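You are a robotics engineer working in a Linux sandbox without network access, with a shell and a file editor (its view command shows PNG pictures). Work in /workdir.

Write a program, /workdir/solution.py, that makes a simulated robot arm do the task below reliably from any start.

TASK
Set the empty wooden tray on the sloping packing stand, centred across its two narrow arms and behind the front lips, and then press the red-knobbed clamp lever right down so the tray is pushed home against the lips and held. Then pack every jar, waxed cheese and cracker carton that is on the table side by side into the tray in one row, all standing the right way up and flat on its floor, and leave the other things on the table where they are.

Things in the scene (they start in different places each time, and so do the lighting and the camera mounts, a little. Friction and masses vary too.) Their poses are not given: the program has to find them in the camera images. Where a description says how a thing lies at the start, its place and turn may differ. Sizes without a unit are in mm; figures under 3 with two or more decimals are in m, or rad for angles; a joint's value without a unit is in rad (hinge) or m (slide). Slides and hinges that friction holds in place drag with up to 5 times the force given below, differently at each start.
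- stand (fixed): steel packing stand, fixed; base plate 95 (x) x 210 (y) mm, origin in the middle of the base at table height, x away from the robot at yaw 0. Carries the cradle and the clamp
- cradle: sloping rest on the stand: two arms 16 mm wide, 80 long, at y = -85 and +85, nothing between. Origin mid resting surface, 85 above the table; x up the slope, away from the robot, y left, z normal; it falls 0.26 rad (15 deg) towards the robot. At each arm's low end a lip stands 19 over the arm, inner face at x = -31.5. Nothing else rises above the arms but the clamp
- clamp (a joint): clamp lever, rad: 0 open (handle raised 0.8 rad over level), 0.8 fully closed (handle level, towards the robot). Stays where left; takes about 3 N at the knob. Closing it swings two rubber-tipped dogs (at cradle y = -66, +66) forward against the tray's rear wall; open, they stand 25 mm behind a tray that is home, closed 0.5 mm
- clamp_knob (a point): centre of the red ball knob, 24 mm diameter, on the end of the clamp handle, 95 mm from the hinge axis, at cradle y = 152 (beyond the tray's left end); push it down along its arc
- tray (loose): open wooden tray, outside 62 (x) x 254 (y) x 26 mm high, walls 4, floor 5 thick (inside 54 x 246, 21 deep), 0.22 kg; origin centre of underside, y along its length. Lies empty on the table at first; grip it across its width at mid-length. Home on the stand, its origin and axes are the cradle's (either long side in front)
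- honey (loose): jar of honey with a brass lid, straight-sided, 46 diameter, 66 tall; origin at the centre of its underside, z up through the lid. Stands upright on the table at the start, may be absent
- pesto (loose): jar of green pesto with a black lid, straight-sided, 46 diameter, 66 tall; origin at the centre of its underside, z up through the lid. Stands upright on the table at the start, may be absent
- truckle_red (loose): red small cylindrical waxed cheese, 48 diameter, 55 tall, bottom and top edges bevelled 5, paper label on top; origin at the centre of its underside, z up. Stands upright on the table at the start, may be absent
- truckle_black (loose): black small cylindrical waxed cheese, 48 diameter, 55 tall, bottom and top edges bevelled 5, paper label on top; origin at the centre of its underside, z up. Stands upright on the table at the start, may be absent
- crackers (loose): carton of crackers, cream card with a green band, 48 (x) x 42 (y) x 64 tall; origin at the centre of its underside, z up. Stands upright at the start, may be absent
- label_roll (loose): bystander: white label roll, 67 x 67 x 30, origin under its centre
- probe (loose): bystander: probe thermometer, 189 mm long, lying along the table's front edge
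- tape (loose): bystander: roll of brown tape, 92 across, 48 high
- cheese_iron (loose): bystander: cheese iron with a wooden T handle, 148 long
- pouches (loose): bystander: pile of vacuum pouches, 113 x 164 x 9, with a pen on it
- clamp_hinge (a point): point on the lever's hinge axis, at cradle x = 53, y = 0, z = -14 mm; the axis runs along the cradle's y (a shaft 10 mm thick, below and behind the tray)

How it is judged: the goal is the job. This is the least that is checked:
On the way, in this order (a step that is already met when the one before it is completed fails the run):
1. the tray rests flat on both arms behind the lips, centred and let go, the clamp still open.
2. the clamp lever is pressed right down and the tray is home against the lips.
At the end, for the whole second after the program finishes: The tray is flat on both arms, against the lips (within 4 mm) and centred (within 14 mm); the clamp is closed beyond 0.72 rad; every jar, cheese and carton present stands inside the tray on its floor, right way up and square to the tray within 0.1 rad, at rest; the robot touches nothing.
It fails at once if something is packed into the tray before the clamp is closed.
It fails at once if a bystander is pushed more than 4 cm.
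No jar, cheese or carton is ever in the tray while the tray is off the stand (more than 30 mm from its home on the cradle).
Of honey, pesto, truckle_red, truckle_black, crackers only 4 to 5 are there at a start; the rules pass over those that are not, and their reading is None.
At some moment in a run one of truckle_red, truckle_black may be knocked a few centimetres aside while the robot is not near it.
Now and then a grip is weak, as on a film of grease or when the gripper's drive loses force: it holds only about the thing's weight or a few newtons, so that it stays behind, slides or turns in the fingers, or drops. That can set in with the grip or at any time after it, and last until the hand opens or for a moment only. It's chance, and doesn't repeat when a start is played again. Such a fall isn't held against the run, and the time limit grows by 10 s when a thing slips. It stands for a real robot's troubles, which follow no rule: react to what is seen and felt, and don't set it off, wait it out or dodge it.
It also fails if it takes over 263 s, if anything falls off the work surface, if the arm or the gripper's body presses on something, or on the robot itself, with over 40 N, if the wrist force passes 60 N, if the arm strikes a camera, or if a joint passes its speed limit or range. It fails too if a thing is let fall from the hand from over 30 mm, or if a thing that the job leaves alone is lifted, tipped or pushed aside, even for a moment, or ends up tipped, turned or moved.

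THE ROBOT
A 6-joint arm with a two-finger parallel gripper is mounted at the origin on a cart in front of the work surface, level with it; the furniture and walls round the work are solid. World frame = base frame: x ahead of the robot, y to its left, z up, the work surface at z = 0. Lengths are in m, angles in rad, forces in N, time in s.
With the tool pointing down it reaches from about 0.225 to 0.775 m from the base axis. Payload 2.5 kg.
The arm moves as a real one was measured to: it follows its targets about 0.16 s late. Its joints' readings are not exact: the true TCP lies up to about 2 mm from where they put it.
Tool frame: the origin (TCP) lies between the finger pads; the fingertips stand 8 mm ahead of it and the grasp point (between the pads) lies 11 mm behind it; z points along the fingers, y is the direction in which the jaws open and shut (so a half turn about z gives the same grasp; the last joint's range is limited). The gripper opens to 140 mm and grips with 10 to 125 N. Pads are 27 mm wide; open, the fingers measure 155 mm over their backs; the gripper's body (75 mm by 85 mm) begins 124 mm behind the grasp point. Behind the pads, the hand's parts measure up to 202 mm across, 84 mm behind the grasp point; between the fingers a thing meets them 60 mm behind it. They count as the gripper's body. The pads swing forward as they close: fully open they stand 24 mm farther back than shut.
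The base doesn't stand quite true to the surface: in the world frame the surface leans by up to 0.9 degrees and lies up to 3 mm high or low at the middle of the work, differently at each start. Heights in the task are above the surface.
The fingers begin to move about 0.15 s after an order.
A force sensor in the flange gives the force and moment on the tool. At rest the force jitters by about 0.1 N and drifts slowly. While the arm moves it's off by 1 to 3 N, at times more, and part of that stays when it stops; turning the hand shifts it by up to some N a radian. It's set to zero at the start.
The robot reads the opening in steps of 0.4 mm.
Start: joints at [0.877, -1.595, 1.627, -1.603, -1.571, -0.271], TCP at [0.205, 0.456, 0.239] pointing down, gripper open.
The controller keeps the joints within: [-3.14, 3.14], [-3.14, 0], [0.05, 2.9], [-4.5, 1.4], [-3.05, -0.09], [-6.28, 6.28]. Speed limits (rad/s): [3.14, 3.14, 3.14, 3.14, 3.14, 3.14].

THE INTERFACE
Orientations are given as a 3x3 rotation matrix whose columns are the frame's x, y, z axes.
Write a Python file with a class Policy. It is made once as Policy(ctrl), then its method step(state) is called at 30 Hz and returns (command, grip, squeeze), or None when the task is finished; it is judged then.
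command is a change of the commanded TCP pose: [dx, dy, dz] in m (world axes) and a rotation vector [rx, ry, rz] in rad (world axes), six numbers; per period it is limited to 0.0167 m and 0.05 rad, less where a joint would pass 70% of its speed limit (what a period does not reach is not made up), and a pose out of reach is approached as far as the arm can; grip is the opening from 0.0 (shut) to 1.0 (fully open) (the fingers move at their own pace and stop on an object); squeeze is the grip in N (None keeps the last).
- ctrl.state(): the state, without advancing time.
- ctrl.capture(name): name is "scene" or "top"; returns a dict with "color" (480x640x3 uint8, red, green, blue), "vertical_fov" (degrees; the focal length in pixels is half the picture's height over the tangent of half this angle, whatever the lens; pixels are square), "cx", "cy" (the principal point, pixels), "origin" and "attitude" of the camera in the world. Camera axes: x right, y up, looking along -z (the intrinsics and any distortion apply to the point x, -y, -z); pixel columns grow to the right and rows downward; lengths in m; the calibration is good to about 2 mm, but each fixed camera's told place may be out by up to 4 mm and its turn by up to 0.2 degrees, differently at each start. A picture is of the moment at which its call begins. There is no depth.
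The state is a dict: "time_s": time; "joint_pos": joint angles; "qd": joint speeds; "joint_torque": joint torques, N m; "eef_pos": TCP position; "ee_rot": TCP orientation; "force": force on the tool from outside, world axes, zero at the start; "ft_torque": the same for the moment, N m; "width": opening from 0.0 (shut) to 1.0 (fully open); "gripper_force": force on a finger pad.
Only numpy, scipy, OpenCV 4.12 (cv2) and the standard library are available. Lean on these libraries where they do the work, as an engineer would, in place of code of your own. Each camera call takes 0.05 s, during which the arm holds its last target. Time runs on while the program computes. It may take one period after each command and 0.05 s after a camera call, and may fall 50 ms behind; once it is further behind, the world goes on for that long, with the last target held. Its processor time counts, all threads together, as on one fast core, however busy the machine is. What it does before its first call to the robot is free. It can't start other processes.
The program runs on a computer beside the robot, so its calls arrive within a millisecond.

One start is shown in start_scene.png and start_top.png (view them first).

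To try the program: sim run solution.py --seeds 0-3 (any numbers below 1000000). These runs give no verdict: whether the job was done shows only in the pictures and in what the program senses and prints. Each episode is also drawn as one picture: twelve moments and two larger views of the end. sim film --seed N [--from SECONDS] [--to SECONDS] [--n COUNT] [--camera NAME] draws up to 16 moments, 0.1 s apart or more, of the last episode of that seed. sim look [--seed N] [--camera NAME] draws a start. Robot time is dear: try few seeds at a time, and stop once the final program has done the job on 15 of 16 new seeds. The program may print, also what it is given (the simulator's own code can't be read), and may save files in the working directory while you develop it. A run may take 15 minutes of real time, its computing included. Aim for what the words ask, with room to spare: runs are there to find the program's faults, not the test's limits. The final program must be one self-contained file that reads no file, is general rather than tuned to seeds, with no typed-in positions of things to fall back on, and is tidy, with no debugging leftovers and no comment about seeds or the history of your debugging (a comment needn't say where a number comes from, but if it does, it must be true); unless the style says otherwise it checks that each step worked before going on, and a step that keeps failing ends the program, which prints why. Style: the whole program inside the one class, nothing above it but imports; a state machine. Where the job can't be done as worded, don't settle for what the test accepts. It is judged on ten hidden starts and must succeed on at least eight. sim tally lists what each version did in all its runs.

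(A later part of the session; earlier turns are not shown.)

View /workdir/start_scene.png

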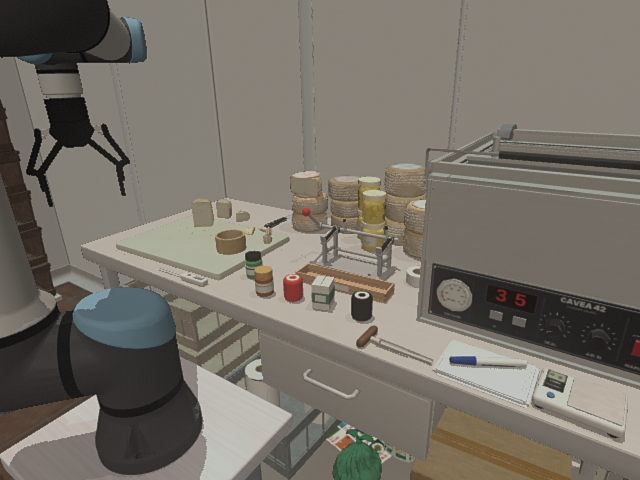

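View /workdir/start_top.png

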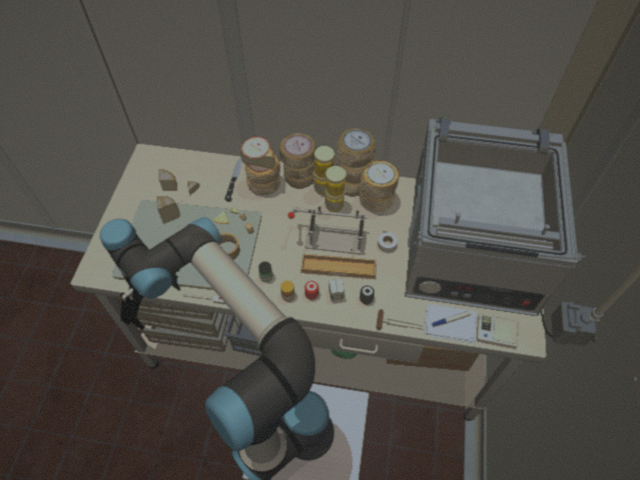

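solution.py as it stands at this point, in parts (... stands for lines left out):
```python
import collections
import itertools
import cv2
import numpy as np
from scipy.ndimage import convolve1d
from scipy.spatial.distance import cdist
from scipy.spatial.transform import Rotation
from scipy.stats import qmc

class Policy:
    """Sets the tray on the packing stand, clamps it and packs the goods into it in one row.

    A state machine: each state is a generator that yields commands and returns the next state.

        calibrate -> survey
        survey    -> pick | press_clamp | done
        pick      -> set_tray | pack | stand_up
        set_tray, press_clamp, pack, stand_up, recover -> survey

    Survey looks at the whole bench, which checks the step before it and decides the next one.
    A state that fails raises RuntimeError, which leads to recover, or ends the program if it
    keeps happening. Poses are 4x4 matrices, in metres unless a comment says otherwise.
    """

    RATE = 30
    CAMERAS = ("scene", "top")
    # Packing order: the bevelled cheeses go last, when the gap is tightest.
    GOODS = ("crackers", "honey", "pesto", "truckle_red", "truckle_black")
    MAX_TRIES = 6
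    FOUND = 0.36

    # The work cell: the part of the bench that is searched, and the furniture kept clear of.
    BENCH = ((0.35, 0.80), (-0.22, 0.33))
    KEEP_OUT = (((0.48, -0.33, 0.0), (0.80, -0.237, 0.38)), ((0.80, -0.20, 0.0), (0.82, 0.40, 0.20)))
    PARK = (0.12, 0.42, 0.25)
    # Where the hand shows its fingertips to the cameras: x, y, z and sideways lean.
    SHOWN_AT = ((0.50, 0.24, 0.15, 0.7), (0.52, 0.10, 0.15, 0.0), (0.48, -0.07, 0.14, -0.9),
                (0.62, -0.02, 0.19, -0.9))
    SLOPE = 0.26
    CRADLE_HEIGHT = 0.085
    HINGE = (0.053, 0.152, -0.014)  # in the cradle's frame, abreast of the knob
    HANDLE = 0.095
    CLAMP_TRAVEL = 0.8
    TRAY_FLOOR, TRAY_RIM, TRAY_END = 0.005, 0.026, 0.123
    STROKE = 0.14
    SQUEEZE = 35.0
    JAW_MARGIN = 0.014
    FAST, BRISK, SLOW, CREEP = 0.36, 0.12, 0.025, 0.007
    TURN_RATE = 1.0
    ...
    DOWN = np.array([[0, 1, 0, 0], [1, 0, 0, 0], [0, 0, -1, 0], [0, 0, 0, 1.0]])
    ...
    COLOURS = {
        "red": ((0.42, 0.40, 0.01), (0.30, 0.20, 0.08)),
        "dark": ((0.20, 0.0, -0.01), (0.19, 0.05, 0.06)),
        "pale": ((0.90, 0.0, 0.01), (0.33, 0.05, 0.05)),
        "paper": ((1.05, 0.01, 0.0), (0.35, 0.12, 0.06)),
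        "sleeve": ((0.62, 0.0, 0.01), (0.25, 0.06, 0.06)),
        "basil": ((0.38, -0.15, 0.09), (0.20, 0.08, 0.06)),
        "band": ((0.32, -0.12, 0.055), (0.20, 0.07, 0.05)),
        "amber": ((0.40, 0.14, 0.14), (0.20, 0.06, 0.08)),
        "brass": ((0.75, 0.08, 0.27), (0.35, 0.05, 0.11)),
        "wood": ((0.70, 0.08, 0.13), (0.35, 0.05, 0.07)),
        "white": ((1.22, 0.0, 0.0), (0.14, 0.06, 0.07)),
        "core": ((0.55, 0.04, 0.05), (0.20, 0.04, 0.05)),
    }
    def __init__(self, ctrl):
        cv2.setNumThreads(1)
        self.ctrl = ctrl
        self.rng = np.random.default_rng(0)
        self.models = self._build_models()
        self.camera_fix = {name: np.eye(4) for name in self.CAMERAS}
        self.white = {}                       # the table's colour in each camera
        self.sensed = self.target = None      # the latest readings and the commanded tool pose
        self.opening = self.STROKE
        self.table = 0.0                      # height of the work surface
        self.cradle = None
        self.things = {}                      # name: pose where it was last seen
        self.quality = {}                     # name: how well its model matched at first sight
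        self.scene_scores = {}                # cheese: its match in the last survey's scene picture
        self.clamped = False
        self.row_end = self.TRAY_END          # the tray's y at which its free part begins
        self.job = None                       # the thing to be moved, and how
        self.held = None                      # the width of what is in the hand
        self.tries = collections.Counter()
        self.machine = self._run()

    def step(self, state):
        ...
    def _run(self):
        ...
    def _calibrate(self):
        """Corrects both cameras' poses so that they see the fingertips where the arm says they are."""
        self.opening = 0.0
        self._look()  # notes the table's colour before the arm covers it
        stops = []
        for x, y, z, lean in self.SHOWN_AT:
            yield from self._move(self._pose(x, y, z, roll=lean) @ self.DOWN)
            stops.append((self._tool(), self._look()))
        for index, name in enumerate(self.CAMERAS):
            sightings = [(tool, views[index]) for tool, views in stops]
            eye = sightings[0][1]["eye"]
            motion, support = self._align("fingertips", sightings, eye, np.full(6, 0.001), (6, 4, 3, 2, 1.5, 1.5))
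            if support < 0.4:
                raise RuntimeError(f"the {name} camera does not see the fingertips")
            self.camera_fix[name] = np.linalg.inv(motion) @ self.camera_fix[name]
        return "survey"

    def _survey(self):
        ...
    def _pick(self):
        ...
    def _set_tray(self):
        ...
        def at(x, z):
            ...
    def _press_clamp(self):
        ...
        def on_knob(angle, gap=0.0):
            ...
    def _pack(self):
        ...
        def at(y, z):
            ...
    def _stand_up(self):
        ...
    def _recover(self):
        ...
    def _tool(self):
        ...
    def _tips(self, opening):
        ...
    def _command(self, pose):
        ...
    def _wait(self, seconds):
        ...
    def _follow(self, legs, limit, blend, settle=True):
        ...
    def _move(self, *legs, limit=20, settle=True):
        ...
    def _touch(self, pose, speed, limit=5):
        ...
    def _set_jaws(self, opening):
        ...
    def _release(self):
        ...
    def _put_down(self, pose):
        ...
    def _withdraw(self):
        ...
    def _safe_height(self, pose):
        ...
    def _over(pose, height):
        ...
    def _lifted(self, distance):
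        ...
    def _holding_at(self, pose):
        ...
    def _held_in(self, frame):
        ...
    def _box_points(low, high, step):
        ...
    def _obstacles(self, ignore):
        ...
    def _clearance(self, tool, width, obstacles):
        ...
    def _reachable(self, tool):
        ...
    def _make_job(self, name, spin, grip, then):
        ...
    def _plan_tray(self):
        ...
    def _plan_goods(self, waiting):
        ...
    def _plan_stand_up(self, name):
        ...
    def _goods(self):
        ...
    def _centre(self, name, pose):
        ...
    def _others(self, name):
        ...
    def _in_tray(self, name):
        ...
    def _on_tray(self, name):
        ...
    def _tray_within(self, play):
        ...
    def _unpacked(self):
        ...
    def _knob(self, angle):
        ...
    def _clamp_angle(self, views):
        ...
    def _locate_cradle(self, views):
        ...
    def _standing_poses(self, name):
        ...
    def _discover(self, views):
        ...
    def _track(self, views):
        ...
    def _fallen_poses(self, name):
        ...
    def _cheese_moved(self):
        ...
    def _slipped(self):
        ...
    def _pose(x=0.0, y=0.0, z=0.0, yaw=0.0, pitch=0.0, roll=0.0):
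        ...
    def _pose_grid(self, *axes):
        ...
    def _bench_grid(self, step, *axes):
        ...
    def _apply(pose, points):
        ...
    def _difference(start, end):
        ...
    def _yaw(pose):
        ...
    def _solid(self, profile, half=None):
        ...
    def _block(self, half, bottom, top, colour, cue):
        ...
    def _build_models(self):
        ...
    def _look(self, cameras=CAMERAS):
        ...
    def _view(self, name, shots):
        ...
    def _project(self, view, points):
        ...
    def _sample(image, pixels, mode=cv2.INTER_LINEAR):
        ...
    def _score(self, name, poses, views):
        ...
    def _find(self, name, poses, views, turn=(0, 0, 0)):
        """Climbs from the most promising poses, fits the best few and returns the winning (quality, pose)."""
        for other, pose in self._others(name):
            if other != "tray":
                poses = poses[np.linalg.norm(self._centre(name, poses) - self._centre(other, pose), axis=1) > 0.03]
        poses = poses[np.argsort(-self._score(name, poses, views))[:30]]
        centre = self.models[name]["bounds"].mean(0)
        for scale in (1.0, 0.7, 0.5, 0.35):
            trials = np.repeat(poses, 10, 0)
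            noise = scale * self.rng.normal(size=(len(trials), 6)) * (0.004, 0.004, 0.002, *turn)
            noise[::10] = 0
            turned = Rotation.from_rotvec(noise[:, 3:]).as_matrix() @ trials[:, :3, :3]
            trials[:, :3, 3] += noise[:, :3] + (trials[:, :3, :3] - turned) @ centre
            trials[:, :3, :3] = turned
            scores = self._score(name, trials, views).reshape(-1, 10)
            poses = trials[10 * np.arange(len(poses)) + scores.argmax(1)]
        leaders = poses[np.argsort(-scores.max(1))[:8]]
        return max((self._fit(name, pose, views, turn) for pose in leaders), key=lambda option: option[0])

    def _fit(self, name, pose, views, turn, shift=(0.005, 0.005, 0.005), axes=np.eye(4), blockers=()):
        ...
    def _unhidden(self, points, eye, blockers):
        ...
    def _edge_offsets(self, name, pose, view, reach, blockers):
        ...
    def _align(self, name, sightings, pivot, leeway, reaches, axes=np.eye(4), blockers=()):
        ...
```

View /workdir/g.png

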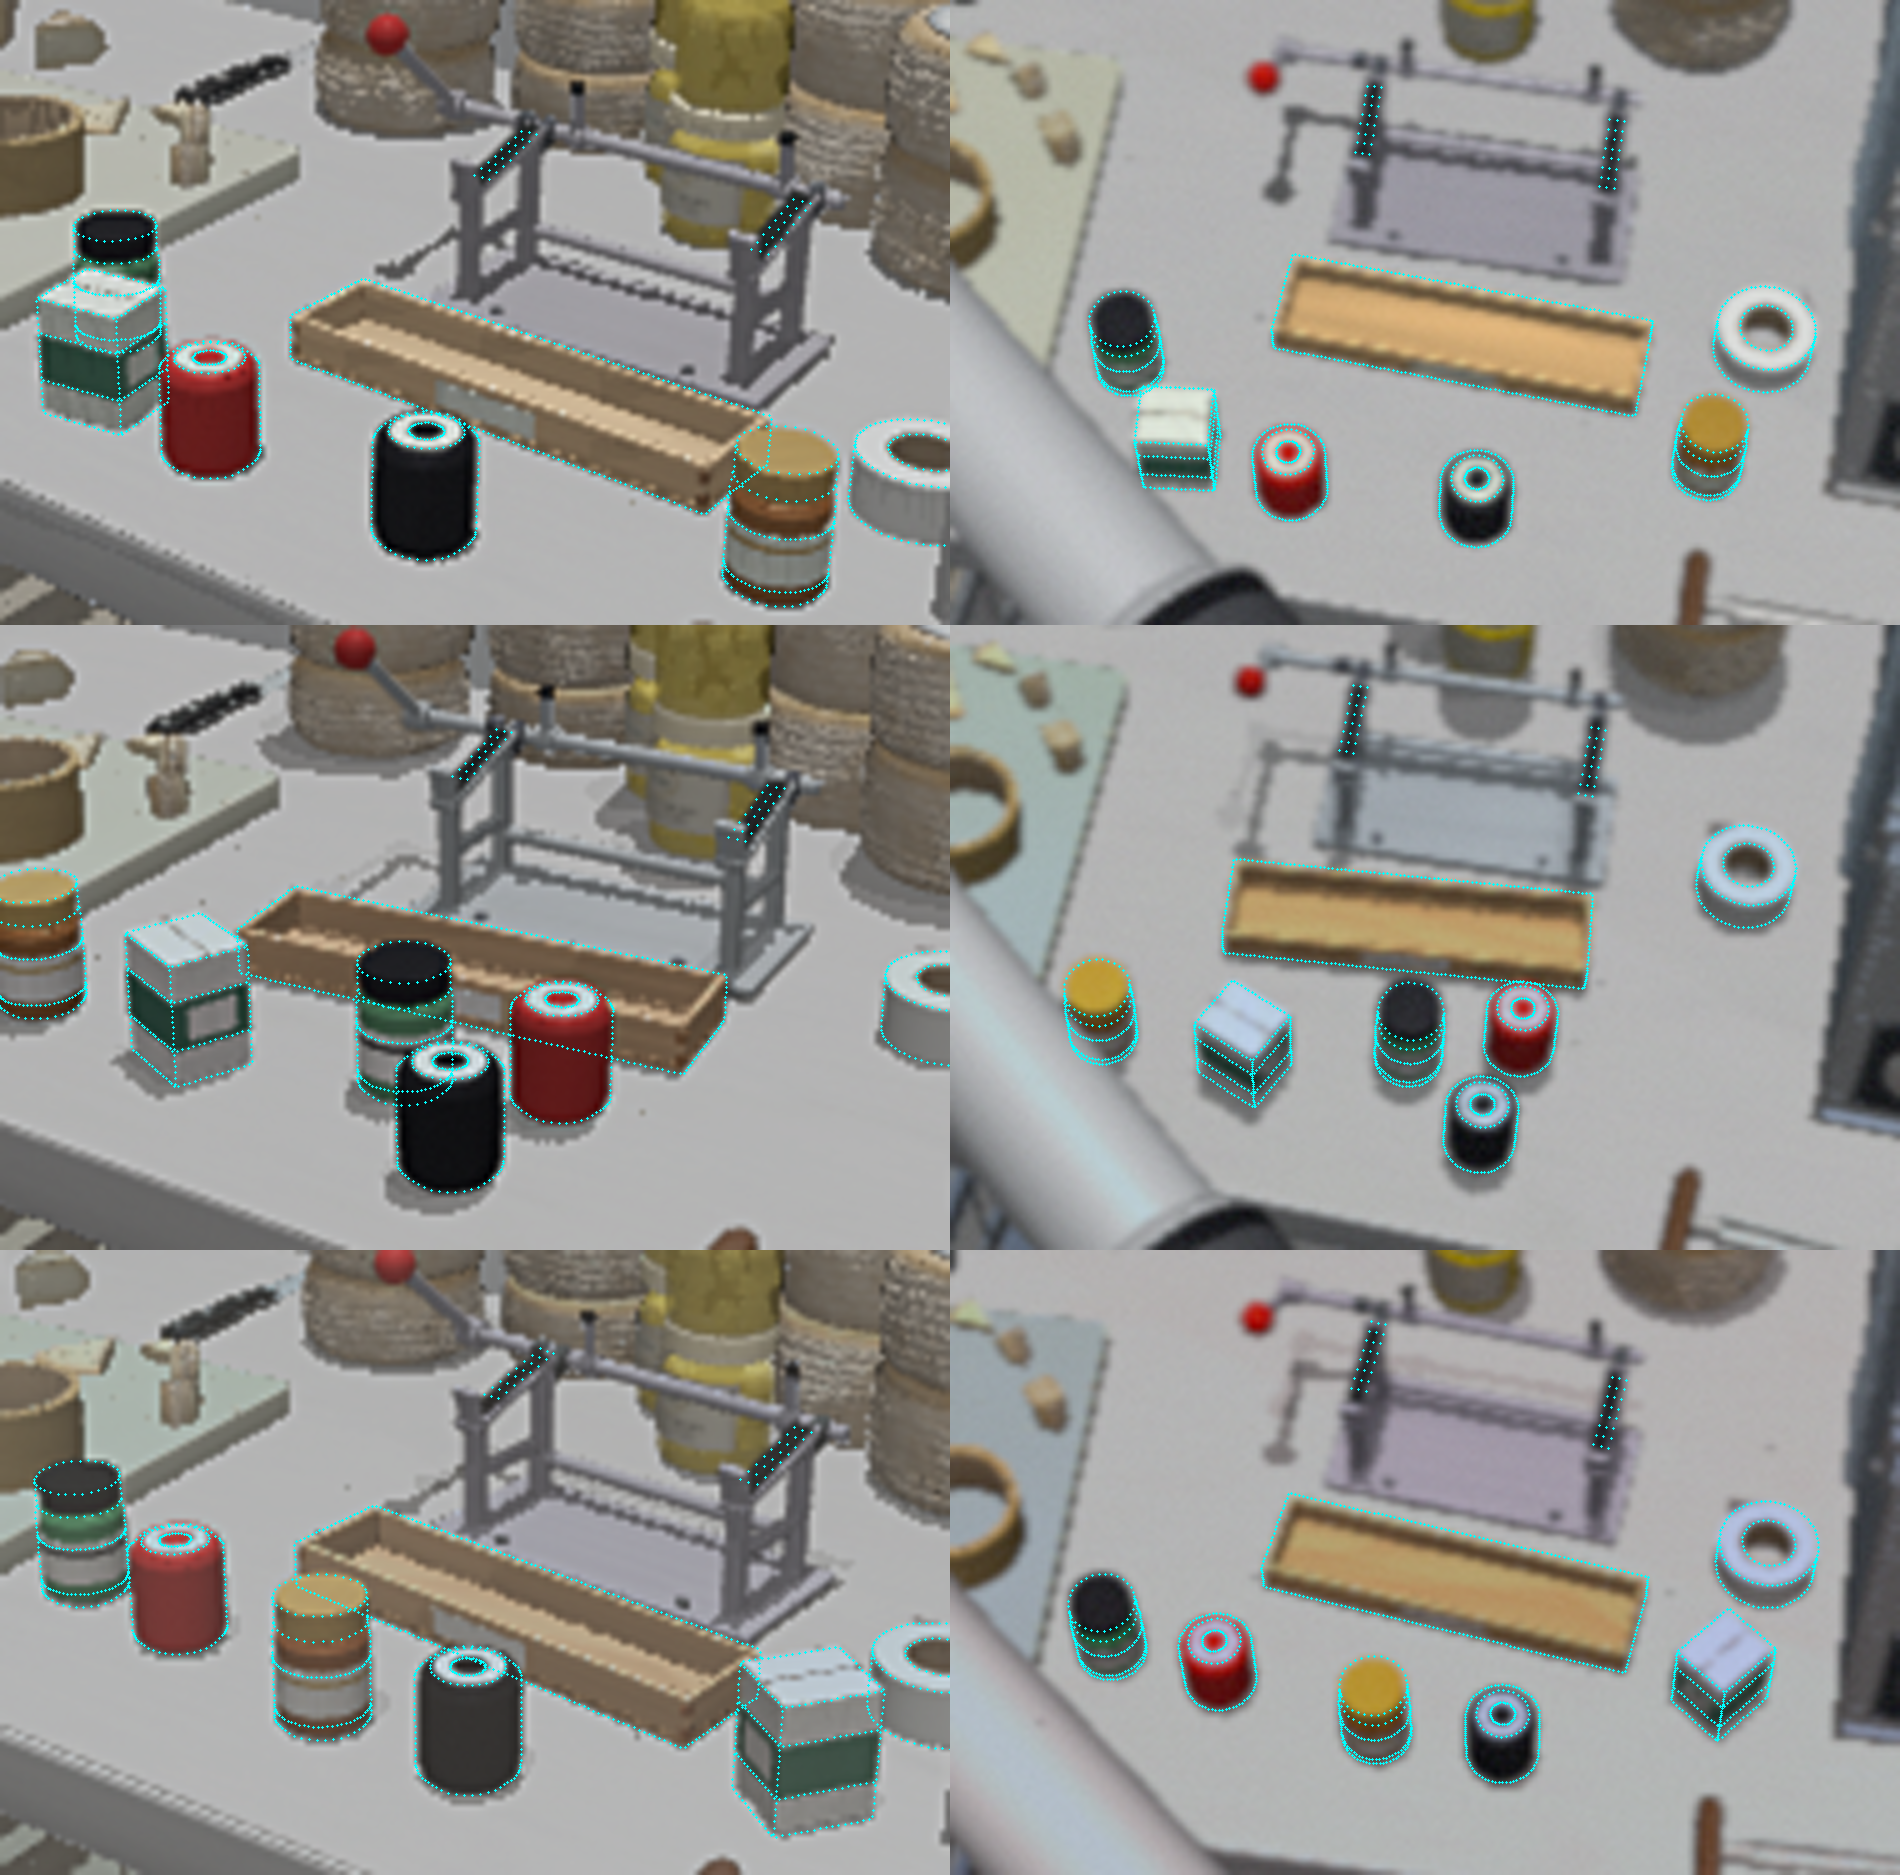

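```bash
cd /workdir; python3 - <<'E'
t=open('solution.py').read()
a=t.index('        for other, pose in self._others(name):\n            if other != "tray"');b=t.index('        centre = self.models[name]["bounds"].mean(0)\n        for scale')
t=t[:a]+'''        taken = [self._centre(other, pose) for other, pose in self._others(name) if other != "tray"]

        def merit(candidates):
            free = (cdist(self._centre(name, candidates), np.reshape(taken, (-1, 3))) > 0.036).all(1)
            return free * self._score(name, candidates, views)

        poses = poses[np.argsort(-merit(poses))[:30]]
'''+t[b:]
t=t.replace("scores = self._score(name, trials, views).reshape","scores = merit(trials).reshape").replace("FOUND = 0.36","FOUND = 0.33")
open('solution.py','w').write(t)
E
cat > devtail.py <<'E'

import pickle
np.set_printoptions(precision=1,suppress=True,linewidth=200)
Base=Policy
class Policy(Base):
    def __init__(s,ctrl):
        s.L=[];s.shots=[];s.txt=[];s.cur='';s.key=None
        for n in ('calibrate','survey','pick','set_tray','press_clamp','pack','stand_up','recover'):
            setattr(s,'_'+n,s.wrap(n,getattr(s,'_'+n)))
        super().__init__(ctrl)
    def say(s,*a): print('  .%.1f'%s.sensed['time_s'],*a)
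    def rel(s,A,B):
        d=s._difference(np.eye(4),np.linalg.inv(A)@B);return '%s r%s'%(d[:3]*1e3,d[3:]*100)
    def wrap(s,n,f):
        def g():
            s.cur=n;c0=s.cradle
            if n=='pick': s.say('pick',s.job['name'],s.job['then'],s.job['pose'][:3,3]*1e3,'yaw %.2f w %.3f clr %.3f'%(s._yaw(s.job['pose']),s.job['width'],s._clearance(s.job['grasp'],s.job['width'],s._obstacles(s.job['name']))))
            r=yield from f()
            if n=='set_tray': s.say('cradle touch',s.rel(c0,s.cradle),'table %.4f'%s.table,s.cradle[:3,3]*1e3)
            if n=='survey':
                if not s.clamped or not any(map(s._on_tray,s._goods())) or r=='done': s.say('tray',s.rel(s.cradle,s.things['tray']),'free',s.rel(s.cradle,s._fit('tray',s.things['tray'],s.V,(.02,.02,.05))[1]),'clamp %.3f'%s._clamp_angle(s.V))
                for k in s._goods():
                    if s._on_tray(k) and (r=='done' or k==s.last): s.say('   in',k,s._centre(k,s._in_tray(k))*1e3-(0,0,5+500*s.models[k]['bounds'][1,2]),'tilt',s._in_tray(k)[:2,2]*100,'q %.2f/%.2f'%(s._fit(k,s.things[k],s.V,(.02,.02,.05))[0],s.quality[k]))
            if n=='pack': s.say('   put',s._in_tray(s.job['name'])[:3,3]*1e3)
            return r
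        return g
    last=None
    def _slipped(s):
        a=s.job['in_hand'];s.last=s.job['name'];s.fits=[];r=super()._slipped()
        e=s._tool()@a@s.job['spin'];q,p=s.fits[0];R=s._tool()[:3,:3]
        s.say('   hand','SLIP '+s.rel(a,s.job['in_hand']) if r else '',(s._centre(s.last,p)-s._centre(s.last,e))@R*1e3,'rot %.2f q %.2f n%d w %.1f F %.0f'%((s._difference(e,p)[3:]@R)[1],q,len(s.fits),s.sensed['width']*140,s.sensed['gripper_force']));return r
    fits=[]
    def _fit(s,*a,**k):
        r=super()._fit(*a,**k);s.fits.append(r);return r
    def _view(s,n,shots):
        if s.key is None: s.key='%.5f'%shots[0]['origin'][0];print('KEY',s.key);s.f=open('/workdir/data/run_%s.pkl'%s.key,'wb')
        pickle.dump(('shot',dict(t=s.sensed['time_s'],state=s.cur,name=n,shot={**shots[0],'color':np.mean([x['color'] for x in shots],0,dtype=np.float32).round().astype(np.uint8) if len(shots)>1 else shots[0]['color']},attrs={k:getattr(s,k) for k in('camera_fix','white','things','quality','cradle','clamped','table','job','held','sensed')})),s.f)
        return super()._view(n,shots)
    def _look(s,*a):
        s.V=super()._look(*a);return s.V
    def step(s,st):
        r=super().step(st)
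        s.L.append(np.r_[st['time_s'],st['eef_pos'],s.target[:3,3],st['force'],st['width']*140,st['gripper_force'],st['joint_pos']])
        if r is None or len(s.L)>=15: pickle.dump(('log',s.L),s.f);s.f.flush();s.L=[]
        return r
E
cat > go.sh <<'E'
cat solution.py devtail.py $2 > dev.py
sim run dev.py --seeds $1 > last.log; cat last.log >> all.log
python3 - <<'P'
import re,os
for s,k in re.findall(r'seed (\d+):.*?KEY (\S+)',open('last.log').read(),re.S):
    if os.path.exists(f'data/run_{k}.pkl'): os.rename(f'data/run_{k}.pkl',f'data/r{s}.pkl')
P
cat last.log
E
cat >> u.py <<'E'
def run(s):
    f=open(f'/workdir/data/r{s}.pkl','rb');S=[];L=[]
    while 1:
        try:k,v=pickle.load(f)
        except Exception:break
        if k=='log':L+=v
        else:S.append(v)
    return S,np.array(L)
E
time bash go.sh 9
```

```text
seed 9: ran (122.79 s, 1.43 s of it while the program computed)
  peaks (forces smoothed over 0.04 s; joint_speed as a share of its limit): {'wrist_N': 7.31, 'joint_speed': 0.49}
  printed:
    KEY -0.24665
      .9.3 tray [-121.1   21.7  -55.3] r[ 1.3 25.9  9.5] free [-121.    21.7  -55.4] r[ 1.4 25.6  9.5] clamp 0.090
      .9.3 pick tray set_tray [579.5  60.1  -1.3] yaw 0.11 w 0.062 clr 0.009
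      .16.1    hand  [-0.7 -0.   0.1] rot -0.00 q 0.51 n1 w 60.5 F 37
      .17.9    hand  [-0.9  0.  -0.4] rot -0.00 q 0.57 n1 w 60.5 F 37
      .23.1 cradle touch [ 2.4 -0.  12.6] r[-0.  0. -0.] table -0.0002 [681.6  39.7  96.1]
      .26.1 tray [-1.7 -0.5 -3.5] r[-6.2  7.2 -2.4] free [-2.1 -0.6 -3.4] r[-6.6 10.  -2.6] clamp 0.190
      .26.1 pick tray set_tray [680.9  39.2  92.2] yaw -0.03 w 0.062 clr 0.007
      .31.9    hand  [-0.1  0.   0.8] rot 0.00 q 0.56 n1 w 60.9 F 35
      .32.9    hand  [0.3 0.  1.7] rot 0.00 q 0.50 n1 w 60.9 F 35
    36.5 s, set_tray: the tray did not meet the arms
      .44.0 tray [-2.8  0.  -3.5] r[-6.6  9.9 -3.7] free [-3.  -0.  -3.4] r[-6.6 10.8 -3.7] clamp 0.185
      .44.0 pick tray set_tray [679.8  39.7  91.9] yaw -0.04 w 0.062 clr 0.006
      .49.9    hand  [-0.3  0.   0.6] rot 0.00 q 0.59 n1 w 60.5 F 36
      .50.9    hand  [-0.1  0.   1.1] rot 0.00 q 0.52 n1 w 60.5 F 36
    54.5 s, set_tray: the tray did not meet the arms
      .62.0 tray [-3.8  0.5 -3.4] r[-6.7 10.5 -4.7] free [-3.8  0.4 -3.4] r[-6.7 10.7 -4.7] clamp 0.190
      .62.0 pick tray set_tray [678.8  40.1  91.8] yaw -0.05 w 0.062 clr 0.007
      .67.8    hand  [-0.3  0.   0.7] rot 0.00 q 0.59 n1 w 60.5 F 36
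      .68.8    hand  [-0.4  0.   1. ] rot 0.00 q 0.52 n1 w 60.5 F 36
    72.4 s, set_tray: the tray did not meet the arms
      .80.1 tray [-4.2  1.2 -4.2] r[-9.6  4.3 -5.9] free [-3.8  1.3 -4.4] r[-9.8  1.8 -5.9] clamp 0.185
      .80.1 pick tray set_tray [678.6  40.9  90.9] yaw -0.07 w 0.062 clr 0.009
      .85.8    hand  [-1.  -0.   0.2] rot -0.00 q 0.58 n1 w 60.5 F 35
      .86.7    hand  [-1.  -0.   0.2] rot -0.00 q 0.50 n1 w 60.5 F 35
    90.3 s, set_tray: the tray did not meet the arms
      .97.9 tray [-5.3  2.2 -4.5] r[-9.8  1.3 -7.9] free [-5.1  2.2 -4.6] r[-9.9  0.2 -7.9] clamp 0.185
      .97.9 pick tray set_tray [677.7  41.8  90.4] yaw -0.09 w 0.062 clr 0.010
      .103.6    hand  [-1.2  0.  -0.2] rot -0.00 q 0.59 n1 w 60.5 F 36
      .104.5    hand  [-1.3  0.  -0.1] rot 0.00 q 0.51 n1 w 60.5 F 36
    108.2 s, set_tray: the tray did not meet the arms
      .115.7 tray [-5.7  3.  -4.9] r[-10.   -0.3  -9.2] free [-5.7  3.1 -4.9] r[-10.1  -0.9  -9.3] clamp 0.190
      .115.7 pick tray set_tray [677.3  42.7  89.8] yaw -0.10 w 0.062 clr 0.011
      .121.4    hand  [-1.3  0.  -0.6] rot 0.00 q 0.59 n1 w 60.5 F 36
    Giving up: moving tray keeps failing.
seed 9 drawn, picture: /workdir/pics/film_22_9.png
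1 run

real	6m49.412s
user	0m0.099s
sys	0m0.073s
```

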